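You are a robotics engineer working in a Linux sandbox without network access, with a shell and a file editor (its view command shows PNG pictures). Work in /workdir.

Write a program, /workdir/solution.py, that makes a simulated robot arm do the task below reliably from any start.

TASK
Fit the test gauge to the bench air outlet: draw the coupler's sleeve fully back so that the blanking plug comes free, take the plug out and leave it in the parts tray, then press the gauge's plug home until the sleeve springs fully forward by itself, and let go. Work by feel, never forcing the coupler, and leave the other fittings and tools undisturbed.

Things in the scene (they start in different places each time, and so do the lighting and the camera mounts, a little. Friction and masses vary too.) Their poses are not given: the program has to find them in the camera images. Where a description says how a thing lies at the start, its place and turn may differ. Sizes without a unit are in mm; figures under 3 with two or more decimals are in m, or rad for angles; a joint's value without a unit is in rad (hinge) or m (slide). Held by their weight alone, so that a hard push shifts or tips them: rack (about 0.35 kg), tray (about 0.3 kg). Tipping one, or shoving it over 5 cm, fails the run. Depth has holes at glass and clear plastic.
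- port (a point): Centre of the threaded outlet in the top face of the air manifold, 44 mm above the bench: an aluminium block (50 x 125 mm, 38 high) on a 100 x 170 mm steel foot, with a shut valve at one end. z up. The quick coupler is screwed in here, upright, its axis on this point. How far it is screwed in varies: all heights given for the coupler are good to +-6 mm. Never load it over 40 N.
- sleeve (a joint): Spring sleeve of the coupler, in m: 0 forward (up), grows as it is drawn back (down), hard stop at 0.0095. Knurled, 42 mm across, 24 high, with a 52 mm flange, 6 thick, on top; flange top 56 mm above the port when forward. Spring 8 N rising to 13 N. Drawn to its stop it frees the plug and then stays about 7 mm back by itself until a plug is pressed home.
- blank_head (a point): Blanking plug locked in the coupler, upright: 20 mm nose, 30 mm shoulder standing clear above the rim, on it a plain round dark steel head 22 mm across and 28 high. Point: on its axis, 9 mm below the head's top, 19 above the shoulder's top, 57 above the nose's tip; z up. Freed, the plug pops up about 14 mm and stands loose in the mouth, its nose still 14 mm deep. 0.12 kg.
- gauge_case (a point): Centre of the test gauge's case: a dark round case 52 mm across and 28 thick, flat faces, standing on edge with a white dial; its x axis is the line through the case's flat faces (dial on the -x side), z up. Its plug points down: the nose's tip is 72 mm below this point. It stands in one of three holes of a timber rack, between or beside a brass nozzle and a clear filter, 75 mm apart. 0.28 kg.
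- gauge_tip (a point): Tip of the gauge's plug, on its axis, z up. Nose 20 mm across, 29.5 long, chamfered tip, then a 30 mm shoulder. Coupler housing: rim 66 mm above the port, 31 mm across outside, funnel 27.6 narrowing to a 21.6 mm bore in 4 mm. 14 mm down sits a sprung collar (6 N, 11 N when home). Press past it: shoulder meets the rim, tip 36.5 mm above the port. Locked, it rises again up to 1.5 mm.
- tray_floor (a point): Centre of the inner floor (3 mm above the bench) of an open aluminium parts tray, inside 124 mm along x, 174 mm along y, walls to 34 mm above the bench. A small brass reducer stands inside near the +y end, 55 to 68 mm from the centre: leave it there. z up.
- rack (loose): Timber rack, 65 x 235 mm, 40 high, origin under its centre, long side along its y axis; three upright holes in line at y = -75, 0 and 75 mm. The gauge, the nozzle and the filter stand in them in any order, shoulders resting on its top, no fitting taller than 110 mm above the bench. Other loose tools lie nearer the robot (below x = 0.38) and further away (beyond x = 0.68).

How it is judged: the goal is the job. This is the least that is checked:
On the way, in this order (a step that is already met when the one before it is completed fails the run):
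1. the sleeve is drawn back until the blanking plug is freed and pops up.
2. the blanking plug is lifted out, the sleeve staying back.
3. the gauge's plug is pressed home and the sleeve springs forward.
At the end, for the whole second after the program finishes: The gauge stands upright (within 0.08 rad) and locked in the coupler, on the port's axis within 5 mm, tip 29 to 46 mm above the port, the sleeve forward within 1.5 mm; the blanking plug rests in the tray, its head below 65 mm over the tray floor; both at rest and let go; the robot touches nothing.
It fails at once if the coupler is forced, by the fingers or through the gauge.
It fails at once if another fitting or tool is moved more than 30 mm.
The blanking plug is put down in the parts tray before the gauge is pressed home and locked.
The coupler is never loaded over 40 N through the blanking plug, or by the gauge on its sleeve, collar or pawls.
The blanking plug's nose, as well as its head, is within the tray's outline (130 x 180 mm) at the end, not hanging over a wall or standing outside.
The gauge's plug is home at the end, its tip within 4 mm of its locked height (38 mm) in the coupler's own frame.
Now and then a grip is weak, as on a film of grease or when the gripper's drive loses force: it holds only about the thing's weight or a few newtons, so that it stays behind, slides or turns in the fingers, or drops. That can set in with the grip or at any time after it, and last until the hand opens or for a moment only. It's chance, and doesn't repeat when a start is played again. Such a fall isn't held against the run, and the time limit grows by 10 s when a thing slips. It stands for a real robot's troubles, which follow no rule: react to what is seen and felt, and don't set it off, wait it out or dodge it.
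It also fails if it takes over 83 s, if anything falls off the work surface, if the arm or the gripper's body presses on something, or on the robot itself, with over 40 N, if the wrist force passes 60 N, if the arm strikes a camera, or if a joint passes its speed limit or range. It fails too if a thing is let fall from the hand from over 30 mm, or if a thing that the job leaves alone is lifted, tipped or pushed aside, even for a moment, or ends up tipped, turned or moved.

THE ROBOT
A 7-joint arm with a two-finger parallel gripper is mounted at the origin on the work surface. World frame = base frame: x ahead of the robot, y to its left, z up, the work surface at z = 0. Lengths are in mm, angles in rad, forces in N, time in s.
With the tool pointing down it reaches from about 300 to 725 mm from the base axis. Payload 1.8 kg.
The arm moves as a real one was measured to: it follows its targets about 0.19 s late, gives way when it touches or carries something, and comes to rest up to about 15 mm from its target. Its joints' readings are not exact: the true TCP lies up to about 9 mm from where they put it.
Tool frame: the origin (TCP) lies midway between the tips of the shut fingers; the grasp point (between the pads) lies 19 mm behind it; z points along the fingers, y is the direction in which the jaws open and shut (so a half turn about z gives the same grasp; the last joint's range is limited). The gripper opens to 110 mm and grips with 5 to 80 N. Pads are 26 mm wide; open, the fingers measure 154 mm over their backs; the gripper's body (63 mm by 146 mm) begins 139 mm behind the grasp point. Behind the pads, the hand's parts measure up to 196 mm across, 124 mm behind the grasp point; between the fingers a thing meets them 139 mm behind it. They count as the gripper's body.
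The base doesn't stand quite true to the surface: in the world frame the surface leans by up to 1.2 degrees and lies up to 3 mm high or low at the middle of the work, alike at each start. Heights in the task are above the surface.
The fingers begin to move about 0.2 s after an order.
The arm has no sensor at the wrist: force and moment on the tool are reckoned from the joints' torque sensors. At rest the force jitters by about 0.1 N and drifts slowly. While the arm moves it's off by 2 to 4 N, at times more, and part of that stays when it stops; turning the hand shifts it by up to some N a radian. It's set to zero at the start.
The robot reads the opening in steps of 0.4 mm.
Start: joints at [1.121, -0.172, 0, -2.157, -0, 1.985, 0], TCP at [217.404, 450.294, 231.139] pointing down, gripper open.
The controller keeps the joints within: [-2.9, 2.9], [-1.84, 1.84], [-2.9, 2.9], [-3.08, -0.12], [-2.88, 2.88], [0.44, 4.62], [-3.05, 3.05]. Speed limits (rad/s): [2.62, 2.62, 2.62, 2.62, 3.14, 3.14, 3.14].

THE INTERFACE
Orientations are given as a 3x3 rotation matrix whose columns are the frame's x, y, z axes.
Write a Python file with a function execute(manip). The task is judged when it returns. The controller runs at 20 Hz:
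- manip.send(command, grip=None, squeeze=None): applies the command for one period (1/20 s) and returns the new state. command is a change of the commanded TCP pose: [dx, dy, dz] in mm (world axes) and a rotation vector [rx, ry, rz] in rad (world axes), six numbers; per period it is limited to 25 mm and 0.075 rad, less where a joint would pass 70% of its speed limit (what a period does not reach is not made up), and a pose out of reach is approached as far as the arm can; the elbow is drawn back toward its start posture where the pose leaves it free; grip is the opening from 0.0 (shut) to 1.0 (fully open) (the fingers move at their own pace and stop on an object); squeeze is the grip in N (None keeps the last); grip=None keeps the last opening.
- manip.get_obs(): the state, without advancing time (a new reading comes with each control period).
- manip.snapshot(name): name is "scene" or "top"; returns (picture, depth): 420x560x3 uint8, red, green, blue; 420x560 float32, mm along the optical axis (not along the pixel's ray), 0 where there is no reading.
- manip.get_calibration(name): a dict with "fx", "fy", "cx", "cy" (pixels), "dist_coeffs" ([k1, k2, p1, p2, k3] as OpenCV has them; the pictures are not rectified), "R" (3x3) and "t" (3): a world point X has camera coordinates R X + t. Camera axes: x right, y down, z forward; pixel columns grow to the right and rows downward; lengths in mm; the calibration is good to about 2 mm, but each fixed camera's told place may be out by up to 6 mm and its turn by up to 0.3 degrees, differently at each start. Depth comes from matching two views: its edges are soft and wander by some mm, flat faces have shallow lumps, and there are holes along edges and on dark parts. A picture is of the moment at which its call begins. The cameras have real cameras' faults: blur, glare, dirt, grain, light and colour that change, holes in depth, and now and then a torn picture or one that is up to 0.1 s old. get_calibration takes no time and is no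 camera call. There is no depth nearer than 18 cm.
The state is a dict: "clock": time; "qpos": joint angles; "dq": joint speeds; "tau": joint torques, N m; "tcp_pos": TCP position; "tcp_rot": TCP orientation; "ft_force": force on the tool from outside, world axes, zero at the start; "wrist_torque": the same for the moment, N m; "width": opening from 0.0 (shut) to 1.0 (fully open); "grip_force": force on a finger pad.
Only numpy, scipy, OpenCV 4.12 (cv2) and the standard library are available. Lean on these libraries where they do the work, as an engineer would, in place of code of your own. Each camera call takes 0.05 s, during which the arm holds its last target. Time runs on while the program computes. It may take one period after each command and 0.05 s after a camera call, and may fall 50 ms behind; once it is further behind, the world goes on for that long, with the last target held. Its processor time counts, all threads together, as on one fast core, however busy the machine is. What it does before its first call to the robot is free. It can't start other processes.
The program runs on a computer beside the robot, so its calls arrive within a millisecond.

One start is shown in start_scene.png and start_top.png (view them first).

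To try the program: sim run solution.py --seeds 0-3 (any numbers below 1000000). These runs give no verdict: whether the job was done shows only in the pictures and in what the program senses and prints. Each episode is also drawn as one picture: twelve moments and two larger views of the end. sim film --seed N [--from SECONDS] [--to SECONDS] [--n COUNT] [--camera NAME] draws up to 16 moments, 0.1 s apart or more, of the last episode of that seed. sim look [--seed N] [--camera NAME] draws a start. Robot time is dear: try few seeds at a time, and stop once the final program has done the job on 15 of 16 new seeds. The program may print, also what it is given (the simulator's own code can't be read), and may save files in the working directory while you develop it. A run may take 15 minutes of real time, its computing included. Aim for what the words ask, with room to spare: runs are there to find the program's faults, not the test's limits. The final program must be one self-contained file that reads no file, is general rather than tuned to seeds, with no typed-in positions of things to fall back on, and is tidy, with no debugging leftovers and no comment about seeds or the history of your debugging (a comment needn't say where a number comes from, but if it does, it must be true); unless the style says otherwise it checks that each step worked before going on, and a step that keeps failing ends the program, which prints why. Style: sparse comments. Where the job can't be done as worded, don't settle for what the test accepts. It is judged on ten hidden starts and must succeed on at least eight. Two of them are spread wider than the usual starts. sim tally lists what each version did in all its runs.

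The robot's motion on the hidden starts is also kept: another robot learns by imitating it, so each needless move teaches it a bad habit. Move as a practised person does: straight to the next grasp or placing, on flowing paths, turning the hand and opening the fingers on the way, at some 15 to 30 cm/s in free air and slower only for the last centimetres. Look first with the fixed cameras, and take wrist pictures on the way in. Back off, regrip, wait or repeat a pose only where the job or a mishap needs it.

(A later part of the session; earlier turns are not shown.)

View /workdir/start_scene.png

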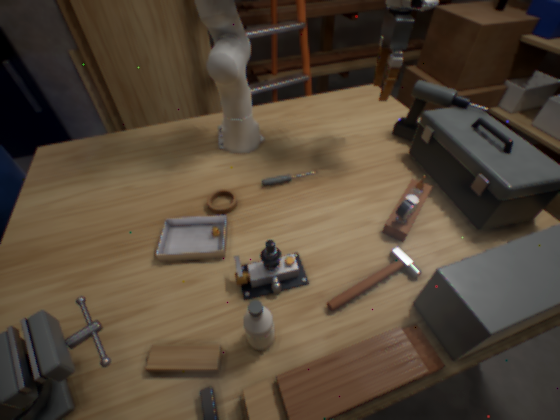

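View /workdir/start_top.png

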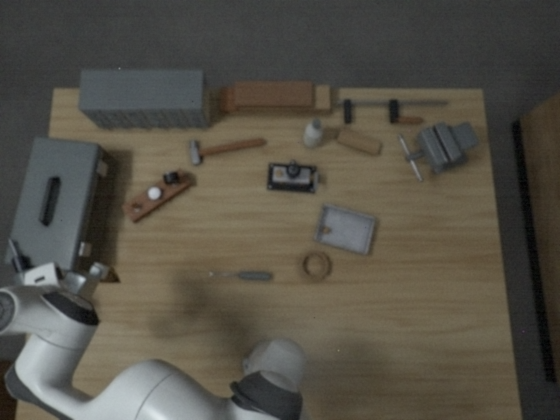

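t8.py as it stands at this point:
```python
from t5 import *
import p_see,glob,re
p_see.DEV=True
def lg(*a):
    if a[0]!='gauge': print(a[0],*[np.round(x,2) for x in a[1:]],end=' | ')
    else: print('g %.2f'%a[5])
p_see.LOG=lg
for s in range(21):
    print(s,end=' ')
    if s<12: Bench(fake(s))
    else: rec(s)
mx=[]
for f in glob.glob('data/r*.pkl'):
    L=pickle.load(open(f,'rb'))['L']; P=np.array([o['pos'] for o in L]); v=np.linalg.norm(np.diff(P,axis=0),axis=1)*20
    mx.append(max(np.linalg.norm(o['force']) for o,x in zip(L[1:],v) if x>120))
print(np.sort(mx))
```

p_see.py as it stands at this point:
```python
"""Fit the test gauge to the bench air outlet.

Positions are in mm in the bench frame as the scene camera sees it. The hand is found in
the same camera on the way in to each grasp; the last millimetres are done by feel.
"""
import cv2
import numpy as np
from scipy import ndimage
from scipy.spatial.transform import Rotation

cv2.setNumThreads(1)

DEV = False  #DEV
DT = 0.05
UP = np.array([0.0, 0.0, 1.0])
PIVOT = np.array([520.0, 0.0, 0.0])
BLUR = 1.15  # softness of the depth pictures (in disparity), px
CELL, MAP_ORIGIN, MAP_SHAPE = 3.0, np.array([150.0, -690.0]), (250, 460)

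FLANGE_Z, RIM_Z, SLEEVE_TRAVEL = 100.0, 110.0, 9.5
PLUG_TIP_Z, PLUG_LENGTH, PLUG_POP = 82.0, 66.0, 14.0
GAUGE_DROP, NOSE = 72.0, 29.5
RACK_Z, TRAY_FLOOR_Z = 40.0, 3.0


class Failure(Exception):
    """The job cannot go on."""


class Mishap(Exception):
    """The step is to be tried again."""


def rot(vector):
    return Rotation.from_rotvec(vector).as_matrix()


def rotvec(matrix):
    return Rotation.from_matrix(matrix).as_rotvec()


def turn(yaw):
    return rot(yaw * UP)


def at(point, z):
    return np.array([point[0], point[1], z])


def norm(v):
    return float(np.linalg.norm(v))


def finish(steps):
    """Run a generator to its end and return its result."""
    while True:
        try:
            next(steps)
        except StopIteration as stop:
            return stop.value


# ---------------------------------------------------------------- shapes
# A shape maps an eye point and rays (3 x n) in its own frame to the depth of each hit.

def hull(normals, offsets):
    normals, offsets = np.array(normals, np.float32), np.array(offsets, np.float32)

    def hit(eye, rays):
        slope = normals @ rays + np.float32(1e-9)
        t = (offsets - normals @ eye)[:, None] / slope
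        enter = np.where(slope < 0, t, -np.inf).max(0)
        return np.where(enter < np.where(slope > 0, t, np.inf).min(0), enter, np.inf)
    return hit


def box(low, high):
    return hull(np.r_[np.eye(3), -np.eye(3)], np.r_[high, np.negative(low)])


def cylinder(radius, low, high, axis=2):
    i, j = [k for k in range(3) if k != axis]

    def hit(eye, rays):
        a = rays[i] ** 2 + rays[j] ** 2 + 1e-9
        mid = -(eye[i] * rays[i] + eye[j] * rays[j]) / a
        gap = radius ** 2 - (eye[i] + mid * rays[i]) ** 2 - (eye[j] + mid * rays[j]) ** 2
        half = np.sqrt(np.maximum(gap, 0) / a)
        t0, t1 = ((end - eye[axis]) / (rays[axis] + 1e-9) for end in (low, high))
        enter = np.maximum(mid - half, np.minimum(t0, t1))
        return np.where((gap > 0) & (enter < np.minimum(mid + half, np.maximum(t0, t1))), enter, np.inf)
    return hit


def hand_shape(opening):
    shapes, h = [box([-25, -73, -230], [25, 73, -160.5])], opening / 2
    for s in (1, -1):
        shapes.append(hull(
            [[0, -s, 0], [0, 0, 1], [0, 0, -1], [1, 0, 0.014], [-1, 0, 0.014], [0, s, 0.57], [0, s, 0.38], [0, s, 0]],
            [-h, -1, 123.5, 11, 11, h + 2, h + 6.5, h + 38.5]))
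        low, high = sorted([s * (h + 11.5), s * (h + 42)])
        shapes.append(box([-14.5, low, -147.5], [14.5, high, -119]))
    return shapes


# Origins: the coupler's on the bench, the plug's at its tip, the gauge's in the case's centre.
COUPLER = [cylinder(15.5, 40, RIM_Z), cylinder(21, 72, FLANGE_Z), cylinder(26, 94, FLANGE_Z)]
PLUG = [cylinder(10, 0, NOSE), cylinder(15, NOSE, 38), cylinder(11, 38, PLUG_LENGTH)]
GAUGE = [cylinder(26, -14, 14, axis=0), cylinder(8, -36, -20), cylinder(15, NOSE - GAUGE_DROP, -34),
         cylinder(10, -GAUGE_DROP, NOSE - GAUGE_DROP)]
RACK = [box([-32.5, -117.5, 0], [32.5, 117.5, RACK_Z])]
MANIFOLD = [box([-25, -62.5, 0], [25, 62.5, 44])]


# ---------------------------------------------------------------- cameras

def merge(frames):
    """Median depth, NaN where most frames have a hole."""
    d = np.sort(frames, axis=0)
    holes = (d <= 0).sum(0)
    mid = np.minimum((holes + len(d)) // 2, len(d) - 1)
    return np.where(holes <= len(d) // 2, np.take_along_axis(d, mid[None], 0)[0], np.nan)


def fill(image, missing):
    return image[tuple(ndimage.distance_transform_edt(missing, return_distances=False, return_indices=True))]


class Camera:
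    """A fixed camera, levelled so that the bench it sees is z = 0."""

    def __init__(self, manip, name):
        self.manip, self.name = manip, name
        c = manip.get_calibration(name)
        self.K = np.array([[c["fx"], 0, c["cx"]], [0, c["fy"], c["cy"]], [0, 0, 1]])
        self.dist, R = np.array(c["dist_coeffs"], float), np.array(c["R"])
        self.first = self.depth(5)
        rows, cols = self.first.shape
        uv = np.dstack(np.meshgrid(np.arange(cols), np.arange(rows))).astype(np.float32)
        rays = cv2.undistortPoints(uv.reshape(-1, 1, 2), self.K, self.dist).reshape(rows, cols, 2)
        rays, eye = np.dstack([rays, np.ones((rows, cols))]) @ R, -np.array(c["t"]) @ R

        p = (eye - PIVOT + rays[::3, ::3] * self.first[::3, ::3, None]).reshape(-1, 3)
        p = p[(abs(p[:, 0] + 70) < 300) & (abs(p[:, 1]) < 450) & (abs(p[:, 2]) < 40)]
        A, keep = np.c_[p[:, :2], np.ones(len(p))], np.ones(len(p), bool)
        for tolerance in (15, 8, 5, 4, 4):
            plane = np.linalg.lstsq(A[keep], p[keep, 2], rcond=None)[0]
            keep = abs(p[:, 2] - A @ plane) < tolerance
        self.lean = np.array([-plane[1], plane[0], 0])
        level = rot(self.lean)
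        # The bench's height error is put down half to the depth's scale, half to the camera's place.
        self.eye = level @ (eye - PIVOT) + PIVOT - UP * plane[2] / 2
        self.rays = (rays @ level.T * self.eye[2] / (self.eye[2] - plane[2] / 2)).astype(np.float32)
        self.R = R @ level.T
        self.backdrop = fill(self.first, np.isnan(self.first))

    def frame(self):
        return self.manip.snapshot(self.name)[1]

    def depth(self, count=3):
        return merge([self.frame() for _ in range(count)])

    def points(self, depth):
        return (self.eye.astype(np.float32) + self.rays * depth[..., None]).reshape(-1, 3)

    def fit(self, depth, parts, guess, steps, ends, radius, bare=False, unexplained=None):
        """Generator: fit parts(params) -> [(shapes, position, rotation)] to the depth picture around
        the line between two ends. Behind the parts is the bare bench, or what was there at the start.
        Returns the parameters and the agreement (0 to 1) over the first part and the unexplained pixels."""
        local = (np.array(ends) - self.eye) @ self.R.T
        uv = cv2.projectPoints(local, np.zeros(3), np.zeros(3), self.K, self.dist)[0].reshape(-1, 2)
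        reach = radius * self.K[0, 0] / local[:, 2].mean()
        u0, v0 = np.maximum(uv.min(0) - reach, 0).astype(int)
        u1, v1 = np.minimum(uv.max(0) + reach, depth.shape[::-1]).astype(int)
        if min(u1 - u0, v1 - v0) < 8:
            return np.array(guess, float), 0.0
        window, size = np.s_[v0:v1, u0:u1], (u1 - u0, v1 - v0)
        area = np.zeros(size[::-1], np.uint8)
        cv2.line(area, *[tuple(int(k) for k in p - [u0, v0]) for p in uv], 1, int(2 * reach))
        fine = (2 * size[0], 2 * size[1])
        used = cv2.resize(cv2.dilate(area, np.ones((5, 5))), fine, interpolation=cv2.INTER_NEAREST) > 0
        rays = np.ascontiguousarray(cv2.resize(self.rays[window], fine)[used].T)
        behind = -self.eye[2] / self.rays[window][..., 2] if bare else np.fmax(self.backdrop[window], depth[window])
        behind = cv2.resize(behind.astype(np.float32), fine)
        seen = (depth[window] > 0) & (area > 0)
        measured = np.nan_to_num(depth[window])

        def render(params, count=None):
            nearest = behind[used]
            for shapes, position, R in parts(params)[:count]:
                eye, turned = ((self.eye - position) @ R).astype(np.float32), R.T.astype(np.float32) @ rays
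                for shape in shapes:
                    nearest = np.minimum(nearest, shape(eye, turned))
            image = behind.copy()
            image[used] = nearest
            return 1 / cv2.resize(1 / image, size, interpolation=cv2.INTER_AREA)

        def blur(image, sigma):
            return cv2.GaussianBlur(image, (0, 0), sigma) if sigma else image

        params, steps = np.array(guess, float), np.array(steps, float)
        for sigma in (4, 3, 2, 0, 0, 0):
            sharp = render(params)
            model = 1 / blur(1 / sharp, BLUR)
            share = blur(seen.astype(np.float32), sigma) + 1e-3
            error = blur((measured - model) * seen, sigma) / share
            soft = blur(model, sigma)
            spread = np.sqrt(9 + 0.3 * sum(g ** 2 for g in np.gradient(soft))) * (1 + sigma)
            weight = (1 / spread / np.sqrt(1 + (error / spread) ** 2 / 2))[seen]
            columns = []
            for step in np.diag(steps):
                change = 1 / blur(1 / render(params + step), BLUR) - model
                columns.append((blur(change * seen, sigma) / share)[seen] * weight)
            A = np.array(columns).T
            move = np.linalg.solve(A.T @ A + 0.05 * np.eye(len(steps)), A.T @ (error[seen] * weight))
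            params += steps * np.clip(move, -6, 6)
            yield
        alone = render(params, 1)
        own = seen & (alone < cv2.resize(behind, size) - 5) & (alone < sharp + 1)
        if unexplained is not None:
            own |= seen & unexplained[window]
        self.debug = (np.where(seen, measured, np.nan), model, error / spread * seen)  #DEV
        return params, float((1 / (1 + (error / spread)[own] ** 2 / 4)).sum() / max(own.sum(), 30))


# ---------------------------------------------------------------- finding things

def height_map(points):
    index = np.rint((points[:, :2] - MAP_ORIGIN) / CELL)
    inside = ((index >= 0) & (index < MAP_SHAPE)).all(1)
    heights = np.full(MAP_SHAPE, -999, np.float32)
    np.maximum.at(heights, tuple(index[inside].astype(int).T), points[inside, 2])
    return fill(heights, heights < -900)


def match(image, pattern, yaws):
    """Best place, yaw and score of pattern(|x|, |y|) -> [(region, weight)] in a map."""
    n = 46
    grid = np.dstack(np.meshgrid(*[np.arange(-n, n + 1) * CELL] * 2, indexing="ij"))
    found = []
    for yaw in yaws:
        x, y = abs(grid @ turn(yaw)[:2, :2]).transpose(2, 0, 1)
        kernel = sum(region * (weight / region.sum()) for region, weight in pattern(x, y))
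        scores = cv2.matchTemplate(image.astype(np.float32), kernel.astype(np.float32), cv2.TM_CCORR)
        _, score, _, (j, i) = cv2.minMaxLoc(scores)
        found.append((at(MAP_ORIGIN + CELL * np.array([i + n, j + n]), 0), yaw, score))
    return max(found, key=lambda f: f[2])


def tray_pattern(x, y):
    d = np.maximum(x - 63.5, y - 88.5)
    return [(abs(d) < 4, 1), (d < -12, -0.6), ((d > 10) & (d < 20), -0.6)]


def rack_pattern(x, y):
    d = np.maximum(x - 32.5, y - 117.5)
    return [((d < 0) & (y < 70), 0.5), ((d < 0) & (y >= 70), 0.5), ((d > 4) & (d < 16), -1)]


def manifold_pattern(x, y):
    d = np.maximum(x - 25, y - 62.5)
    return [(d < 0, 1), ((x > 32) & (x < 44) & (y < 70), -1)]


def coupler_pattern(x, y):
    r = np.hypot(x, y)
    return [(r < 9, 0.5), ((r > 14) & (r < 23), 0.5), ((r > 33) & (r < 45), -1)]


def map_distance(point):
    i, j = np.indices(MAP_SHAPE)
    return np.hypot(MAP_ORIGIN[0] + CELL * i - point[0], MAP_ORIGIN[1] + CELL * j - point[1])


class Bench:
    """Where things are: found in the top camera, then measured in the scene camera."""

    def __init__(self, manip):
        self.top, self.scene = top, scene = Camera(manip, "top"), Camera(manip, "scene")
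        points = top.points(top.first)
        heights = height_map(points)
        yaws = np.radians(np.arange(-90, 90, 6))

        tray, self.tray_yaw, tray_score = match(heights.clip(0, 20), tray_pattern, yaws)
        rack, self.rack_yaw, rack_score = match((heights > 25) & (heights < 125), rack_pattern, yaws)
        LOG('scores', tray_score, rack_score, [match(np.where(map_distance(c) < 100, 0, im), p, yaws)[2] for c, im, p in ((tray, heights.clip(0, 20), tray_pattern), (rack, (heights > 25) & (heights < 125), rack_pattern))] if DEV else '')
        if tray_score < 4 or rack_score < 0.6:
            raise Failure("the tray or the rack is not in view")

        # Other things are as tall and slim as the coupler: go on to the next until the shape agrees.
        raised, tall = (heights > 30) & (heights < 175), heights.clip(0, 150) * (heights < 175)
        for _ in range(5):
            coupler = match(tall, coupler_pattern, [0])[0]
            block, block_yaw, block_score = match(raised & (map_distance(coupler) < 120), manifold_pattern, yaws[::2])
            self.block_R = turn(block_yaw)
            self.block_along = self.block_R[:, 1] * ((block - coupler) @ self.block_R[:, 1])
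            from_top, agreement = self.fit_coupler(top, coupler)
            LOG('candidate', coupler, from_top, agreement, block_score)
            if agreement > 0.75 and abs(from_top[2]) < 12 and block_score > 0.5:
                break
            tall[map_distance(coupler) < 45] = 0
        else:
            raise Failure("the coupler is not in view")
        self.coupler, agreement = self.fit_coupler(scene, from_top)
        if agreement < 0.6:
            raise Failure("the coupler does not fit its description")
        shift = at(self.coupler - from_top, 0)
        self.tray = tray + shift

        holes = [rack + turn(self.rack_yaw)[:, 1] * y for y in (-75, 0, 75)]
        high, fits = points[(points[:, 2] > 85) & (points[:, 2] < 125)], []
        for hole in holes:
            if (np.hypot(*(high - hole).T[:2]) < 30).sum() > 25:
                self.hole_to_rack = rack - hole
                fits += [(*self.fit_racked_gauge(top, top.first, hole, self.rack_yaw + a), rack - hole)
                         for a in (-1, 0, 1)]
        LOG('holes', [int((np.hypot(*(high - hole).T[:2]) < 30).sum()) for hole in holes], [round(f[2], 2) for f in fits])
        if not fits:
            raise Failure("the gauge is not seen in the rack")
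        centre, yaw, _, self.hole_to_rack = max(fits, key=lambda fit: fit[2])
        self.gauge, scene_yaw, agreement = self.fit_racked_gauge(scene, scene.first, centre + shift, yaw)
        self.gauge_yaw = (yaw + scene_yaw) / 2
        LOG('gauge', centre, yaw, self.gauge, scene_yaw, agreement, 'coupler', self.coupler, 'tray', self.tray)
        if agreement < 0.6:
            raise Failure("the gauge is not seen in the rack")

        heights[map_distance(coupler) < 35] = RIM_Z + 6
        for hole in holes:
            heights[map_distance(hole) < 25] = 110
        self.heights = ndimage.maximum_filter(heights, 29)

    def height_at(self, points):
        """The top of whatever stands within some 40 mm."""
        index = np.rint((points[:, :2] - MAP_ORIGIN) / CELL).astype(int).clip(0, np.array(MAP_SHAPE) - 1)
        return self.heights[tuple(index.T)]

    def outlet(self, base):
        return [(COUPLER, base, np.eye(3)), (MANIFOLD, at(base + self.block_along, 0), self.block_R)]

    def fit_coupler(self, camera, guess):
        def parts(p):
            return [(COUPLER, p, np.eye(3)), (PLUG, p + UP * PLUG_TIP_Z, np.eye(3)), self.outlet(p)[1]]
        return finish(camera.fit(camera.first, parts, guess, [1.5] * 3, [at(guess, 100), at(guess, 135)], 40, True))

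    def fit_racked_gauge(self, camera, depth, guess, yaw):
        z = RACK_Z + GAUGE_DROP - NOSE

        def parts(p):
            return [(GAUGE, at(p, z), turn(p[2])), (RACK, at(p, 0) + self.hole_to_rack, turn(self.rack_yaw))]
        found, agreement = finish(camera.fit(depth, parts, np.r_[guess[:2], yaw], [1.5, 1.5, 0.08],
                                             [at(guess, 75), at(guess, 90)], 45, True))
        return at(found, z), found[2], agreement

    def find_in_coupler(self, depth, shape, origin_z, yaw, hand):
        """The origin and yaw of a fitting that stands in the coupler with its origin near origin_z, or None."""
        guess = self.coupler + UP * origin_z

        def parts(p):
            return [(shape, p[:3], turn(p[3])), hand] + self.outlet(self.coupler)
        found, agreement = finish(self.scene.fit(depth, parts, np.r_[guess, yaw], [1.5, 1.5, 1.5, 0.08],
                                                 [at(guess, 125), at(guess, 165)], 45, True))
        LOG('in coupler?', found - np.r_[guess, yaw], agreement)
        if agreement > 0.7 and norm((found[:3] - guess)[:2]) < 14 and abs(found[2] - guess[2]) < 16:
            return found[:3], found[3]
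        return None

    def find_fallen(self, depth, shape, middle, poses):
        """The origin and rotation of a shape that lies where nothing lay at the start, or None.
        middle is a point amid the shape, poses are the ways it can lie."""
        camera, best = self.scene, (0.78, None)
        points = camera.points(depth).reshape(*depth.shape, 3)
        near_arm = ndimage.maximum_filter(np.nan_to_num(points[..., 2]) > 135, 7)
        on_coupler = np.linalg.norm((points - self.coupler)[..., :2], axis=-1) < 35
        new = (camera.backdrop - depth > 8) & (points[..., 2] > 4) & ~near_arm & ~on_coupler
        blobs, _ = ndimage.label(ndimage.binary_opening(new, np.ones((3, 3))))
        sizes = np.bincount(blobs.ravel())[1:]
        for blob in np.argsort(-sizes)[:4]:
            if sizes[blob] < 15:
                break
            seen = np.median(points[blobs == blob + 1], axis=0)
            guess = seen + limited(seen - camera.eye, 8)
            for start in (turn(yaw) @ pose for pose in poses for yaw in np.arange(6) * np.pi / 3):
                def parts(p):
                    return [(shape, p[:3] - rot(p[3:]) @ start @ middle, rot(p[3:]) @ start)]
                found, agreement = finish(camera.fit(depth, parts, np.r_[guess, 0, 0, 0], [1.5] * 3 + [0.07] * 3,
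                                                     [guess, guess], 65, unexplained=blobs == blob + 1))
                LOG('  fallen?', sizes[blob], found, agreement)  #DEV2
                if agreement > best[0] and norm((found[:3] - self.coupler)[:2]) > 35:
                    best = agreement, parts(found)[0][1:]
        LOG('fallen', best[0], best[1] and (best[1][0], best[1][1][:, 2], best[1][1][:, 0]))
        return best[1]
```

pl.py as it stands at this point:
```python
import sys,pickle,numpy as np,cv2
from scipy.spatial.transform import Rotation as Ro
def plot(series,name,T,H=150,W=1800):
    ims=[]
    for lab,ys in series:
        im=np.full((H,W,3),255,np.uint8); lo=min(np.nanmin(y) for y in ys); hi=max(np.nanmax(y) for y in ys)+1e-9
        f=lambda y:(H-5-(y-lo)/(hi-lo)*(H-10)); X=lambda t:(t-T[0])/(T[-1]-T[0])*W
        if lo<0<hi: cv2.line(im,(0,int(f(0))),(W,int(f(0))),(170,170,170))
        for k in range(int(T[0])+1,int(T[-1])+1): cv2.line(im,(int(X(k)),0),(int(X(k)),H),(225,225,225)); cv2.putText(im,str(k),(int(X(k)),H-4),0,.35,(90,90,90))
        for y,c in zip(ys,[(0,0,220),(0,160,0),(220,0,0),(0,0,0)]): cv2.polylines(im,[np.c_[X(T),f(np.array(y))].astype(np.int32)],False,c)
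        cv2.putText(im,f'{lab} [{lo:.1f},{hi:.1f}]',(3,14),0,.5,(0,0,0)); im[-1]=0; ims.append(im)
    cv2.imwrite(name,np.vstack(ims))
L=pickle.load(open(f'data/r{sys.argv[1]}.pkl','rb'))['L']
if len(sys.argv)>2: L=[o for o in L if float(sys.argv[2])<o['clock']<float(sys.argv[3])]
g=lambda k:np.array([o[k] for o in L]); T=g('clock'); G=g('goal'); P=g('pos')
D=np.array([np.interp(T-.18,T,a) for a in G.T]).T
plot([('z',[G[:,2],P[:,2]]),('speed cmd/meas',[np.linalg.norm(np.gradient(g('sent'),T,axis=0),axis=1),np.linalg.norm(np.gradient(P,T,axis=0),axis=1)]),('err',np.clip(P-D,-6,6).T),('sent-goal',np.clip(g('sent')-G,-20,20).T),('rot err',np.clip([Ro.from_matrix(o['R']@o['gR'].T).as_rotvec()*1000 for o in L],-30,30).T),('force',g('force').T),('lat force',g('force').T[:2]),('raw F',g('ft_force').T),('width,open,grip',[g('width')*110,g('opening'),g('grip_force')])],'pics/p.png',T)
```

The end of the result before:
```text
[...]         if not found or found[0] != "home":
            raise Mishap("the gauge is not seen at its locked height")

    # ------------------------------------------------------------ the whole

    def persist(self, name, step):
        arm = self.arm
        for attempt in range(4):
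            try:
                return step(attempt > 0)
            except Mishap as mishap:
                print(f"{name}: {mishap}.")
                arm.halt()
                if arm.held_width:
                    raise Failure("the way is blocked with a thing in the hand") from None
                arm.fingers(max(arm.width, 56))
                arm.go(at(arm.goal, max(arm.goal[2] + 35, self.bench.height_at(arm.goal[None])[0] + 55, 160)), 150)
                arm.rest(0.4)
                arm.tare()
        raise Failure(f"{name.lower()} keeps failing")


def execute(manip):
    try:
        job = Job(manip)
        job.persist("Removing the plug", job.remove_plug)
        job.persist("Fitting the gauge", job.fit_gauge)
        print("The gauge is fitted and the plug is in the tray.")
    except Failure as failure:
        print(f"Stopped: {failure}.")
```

```bash
cd /workdir && python3 - <<'P'
s=open('p_see.py').read()
a=s.index("        # Other things are as tall and slim"); b=s.index("        self.coupler, agreement = self.fit_coupler(scene, from_top)")
new='''        # Other things are as tall and slim as the coupler, but none of them stands on a block.
        low, tall = (heights > 30) & (heights < 60), heights.clip(0, 150) * (heights < 175)
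        low &= map_distance(rack) > 60
        candidates = []
        for _ in range(4):
            coupler = match(tall, coupler_pattern, [0])[0]
            distance = map_distance(coupler)
            tall[distance < 45] = 0
            block, block_yaw, block_score = match((low | (distance < 30)) & (distance < 120), manifold_pattern, yaws[::2])
            self.place_block(block - coupler, block_yaw)
            from_top, agreement = self.fit_coupler(top, coupler)
            LOG('candidate', coupler[:2], from_top[2], agreement, block_score)
            if abs(from_top[2]) < 12:
                candidates.append((agreement + block_score, from_top, block - coupler, block_yaw))
        score, from_top, *block = max(candidates, key=lambda c: c[0], default=(0, None))
        if score < 1.3:
            raise Failure("the coupler is not in view")
        self.place_block(*block)
'''
s=s[:a]+new+s[b:]
s=s.replace("heights[map_distance(coupler) < 35] = RIM_Z + 6","heights[map_distance(from_top) < 35] = RIM_Z + 6")
s=s.replace('''    def outlet(self, base):''','''    def place_block(self, from_coupler, yaw):
        self.block_R = turn(yaw)
        self.block_along = self.block_R[:, 1] * (from_coupler @ self.block_R[:, 1])

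    def outlet(self, base):''')
open('p_see.py','w').write(s)
P
python3 t8.py 2>&1 | sed 's/scores[^|]*|//; s/holes.*| g/g/; s/candidate//g'
```

```text
0   [660.  -3.] -7.12 0.85 0.88 |  [ 759. -156.] 8.09 0.81 0.43 |  [687. 549.] 38.04 0.5 0.41 |  [621. 543.] 31.1 0.57 0.43 | g 0.93
1   [759. -75.] 9.33 0.79 0.52 |  [ 546. -423.] -1.13 0.85 0.74 |  [ 633. -519.] 28.49 0.12 0.57 |  [ 699. -501.] 33.65 0.47 0.46 | g 0.90
2   [ 744. -141.] 9.18 0.84 0.56 |  [663. 549.] 33.93 0.44 0.42 |  [612. -18.] -1.09 0.94 0.88 |  [ 648. -531.] 26.78 0.24 0.45 | g 0.94
3   [ 747. -168.] 12.52 0.86 0.48 |  [666. 549.] 34.26 0.46 0.42 |  [ 513. -417.] 2.1 0.94 0.88 |  [297. 549.] 13.13 0.4 0.42 | g 0.94
4   [ 750. -144.] 8.4 0.78 0.49 |  [630. -69.] -3.33 0.92 0.83 |  [603. 540.] 30.16 0.56 0.41 |  [684. 549.] 36.66 0.46 0.41 | g 0.93
5   [ 756. -153.] 9.76 0.82 0.51 |  [609. 384.] 5.72 0.9 0.76 |  [621. 549.] 38.64 0.51 0.42 |  [681. 549.] 37.88 0.48 0.42 | g 0.95
6   [ 744. -150.] 9.4 0.78 0.59 |  [531. 384.] -4.33 0.79 0.73 |  [ 582. -309.] -18.37 0.43 0.49 |  [ 642. -537.] 35.93 0.43 0.51 | g 0.94
7   [ 759. -135.] 10.12 0.83 0.47 |  [624. 549.] 35.08 0.58 0.42 |  [429.  51.] -1.18 0.93 0.86 |  [ 537. -480.] -27.32 0.39 0.51 | g 0.93
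8   [ 735. -138.] 8.72 0.89 0.46 |  [636. 546.] 39.93 0.52 0.42 |  [ 519. -297.] -1.77 0.14 0.8 |  [ 642. -534.] 41.26 0.47 0.44 | g 0.95
9   [759. -90.] 10.83 0.08 0.48 |  [444. -75.] -2.47 0.94 0.86 |  [ 651. -534.] 37.39 0.56 0.44 |  [ 714. -507.] 36.07 0.45 0.47 | g 0.93
10   [534. -84.] 3.8 0.93 0.82 |  [ 759. -114.] 9.77 0.87 0.42 |  [597. 549.] 32.36 0.47 0.41 |  [672. 549.] 36.73 0.44 0.41 | g 0.91
11   [ 744. -135.] 10.77 0.79 0.55 |  [ 495. -345.] -0.86 0.93 0.82 |  [609. 549.] 34.04 0.55 0.42 |  [ 630. -534.] 16.33 0.18 0.43 | g 0.88
12   [600. 108.] -3.85 0.92 0.85 |  [ 759. -174.] 9.56 0.54 0.45 |  [645. 549.] 36.19 0.51 0.42 |  [ 528. -264.] -16.1 0.49 0.51 | g 0.94
13   [ 759. -132.] 7.68 0.85 0.49 |  [564. -84.] 0.32 0.94 0.8 |  [627. 549.] 35.04 0.58 0.42 |  [678. 546.] 34.02 0.5 0.48 | g 0.94
14   [ 732. -180.] 4.0 0.9 0.48 |  [ 411. -363.] -5.71 0.95 0.87 |  [ 636. -528.] 32.62 0.36 0.43 |  [ 699. -504.] 34.19 0.52 0.46 | g 0.94
15   [ 459. -357.] 1.66 0.91 0.86 |  [615. 549.] 34.16 0.55 0.42 |  [495. 138.] -27.18 0.28 0.53 |  [ 648. -534.] 37.04 0.44 0.44 | g 0.94
16   [594. -54.] 3.26 0.9 0.88 |  [ 759. -171.] 11.08 0.75 0.45 |  [ 633. -537.] 36.23 0.32 0.55 |  [ 699. -516.] 34.06 0.48 0.44 | g 0.93
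17   [ 759. -123.] 8.8 0.8 0.5 |  [ 474. -384.] -9.98 0.88 0.87 |  [612. 546.] 36.99 0.54 0.42 |  [ 633. -528.] 36.7 0.61 0.44 | g 0.91
18   [ 741. -126.] 9.31 0.93 0.58 |  [ 570. -393.] -7.24 0.94 0.82 |  [ 645. -528.] 35.96 0.51 0.48 |  [ 708. -507.] 34.77 0.52 0.47 | g 0.93
19   [ 594. -348.] 0.12 0.83 0.78 |  [ 651. -525.] 35.86 0.43 0.46 |  [ 714. -504.] 33.53 0.51 0.49 |  [651. 549.] 33.06 0.42 0.42 | g 0.91
20   [ 759. -132.] 8.34 0.87 0.51 |  [ 612. -342.] -0.39 0.9 0.82 |  [651. 543.] 33.3 0.47 0.44 |  [ 642. -540.] 37.83 0.4 0.46 | g 0.89
[ 4.35  4.42  4.42  4.57  4.66  5.15  5.18  5.3   5.3   5.69  6.52  6.54  6.58  6.75  6.76  7.23  7.4   7.66  8.31 11.42 14.48]
```

```bash
cd /workdir && cat t5.py | head -40; cat > t9.py <<'P'
from t5 import *
import p_see
import matplotlib; matplotlib.use('Agg'); import matplotlib.pyplot as plt
p_see.LOG=lambda *a:None
B=p_see.Bench; o=B.fit_coupler; D=[]
def f(self,cam,g):
    r=o(self,cam,g); D.append(cam.debug); print(cam.name,np.round(g),np.round(r[0],1),round(r[1],2),np.round(self.block_along)); return r
B.fit_coupler=f
B(fake(8))
fig,ax=plt.subplots(len(D),3,figsize=(9,3*len(D)))
for a,d in zip(ax,D):
    for x,i in zip(a,d): plt.colorbar(x.imshow(i))
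plt.savefig('pics/p.png',dpi=60)
P
python3 t9.py
```

```text
from t2 import *
import sys
def rec(s):
    D=pickle.load(open(f'data/r{s}.pkl','rb')); S=D['S']
    m=Fake(dict(top=[x[2] for x in S[:5]],scene=[x[2] for x in S[5:10]],top_cal=D['cal']['top'],scene_cal=D['cal']['scene']))
    b=Bench(m); lv=rot((b.top.lean+b.scene.lean)/2)
    return b,[(n,o,lv@(o['tcp_pos']-PIVOT)+PIVOT,lv@o['tcp_rot'],r[1]) for n,o,r in S[10:]]
if __name__=="__main__":
  T=[]
  for s in sys.argv[1:]:
    b,F=rec(s); sc=b.scene
    for n,o,raw,R,d in F:
        if o['grip_force']>5: continue
        sh=hand_shape(o['width']*110); r=[]
        for tw in(0,.035,.07):
            Rt=turn(tw)@R
            p=np.zeros(3)
            for k in range(2):
                p,a=finish(sc.fit(d,lambda p:[(sh,raw+p,Rt)],p,[1.5]*3,[raw+p-20*R[:,2],raw+p-150*R[:,2]],55)); r.append(f'{p} {a:.2f}')
            if tw==.035: T.append(cv2.resize(tile(sc.debug),(630,300),interpolation=0))
        print(s,'%.1f'%o['clock'],*r)
  T+=[T[0]*0]*2
  cv2.imwrite('pics/h.png',np.vstack([np.hstack(T[i:i+3]) for i in range(0,len(T)-2,3)]))
Traceback (most recent call last):
  File "/workdir/t9.py", line 3, in <module>
    import matplotlib; matplotlib.use('Agg'); import matplotlib.pyplot as plt
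    ^^^^^^^^^^^^^^^^^
ModuleNotFoundError: No module named 'matplotlib'
```

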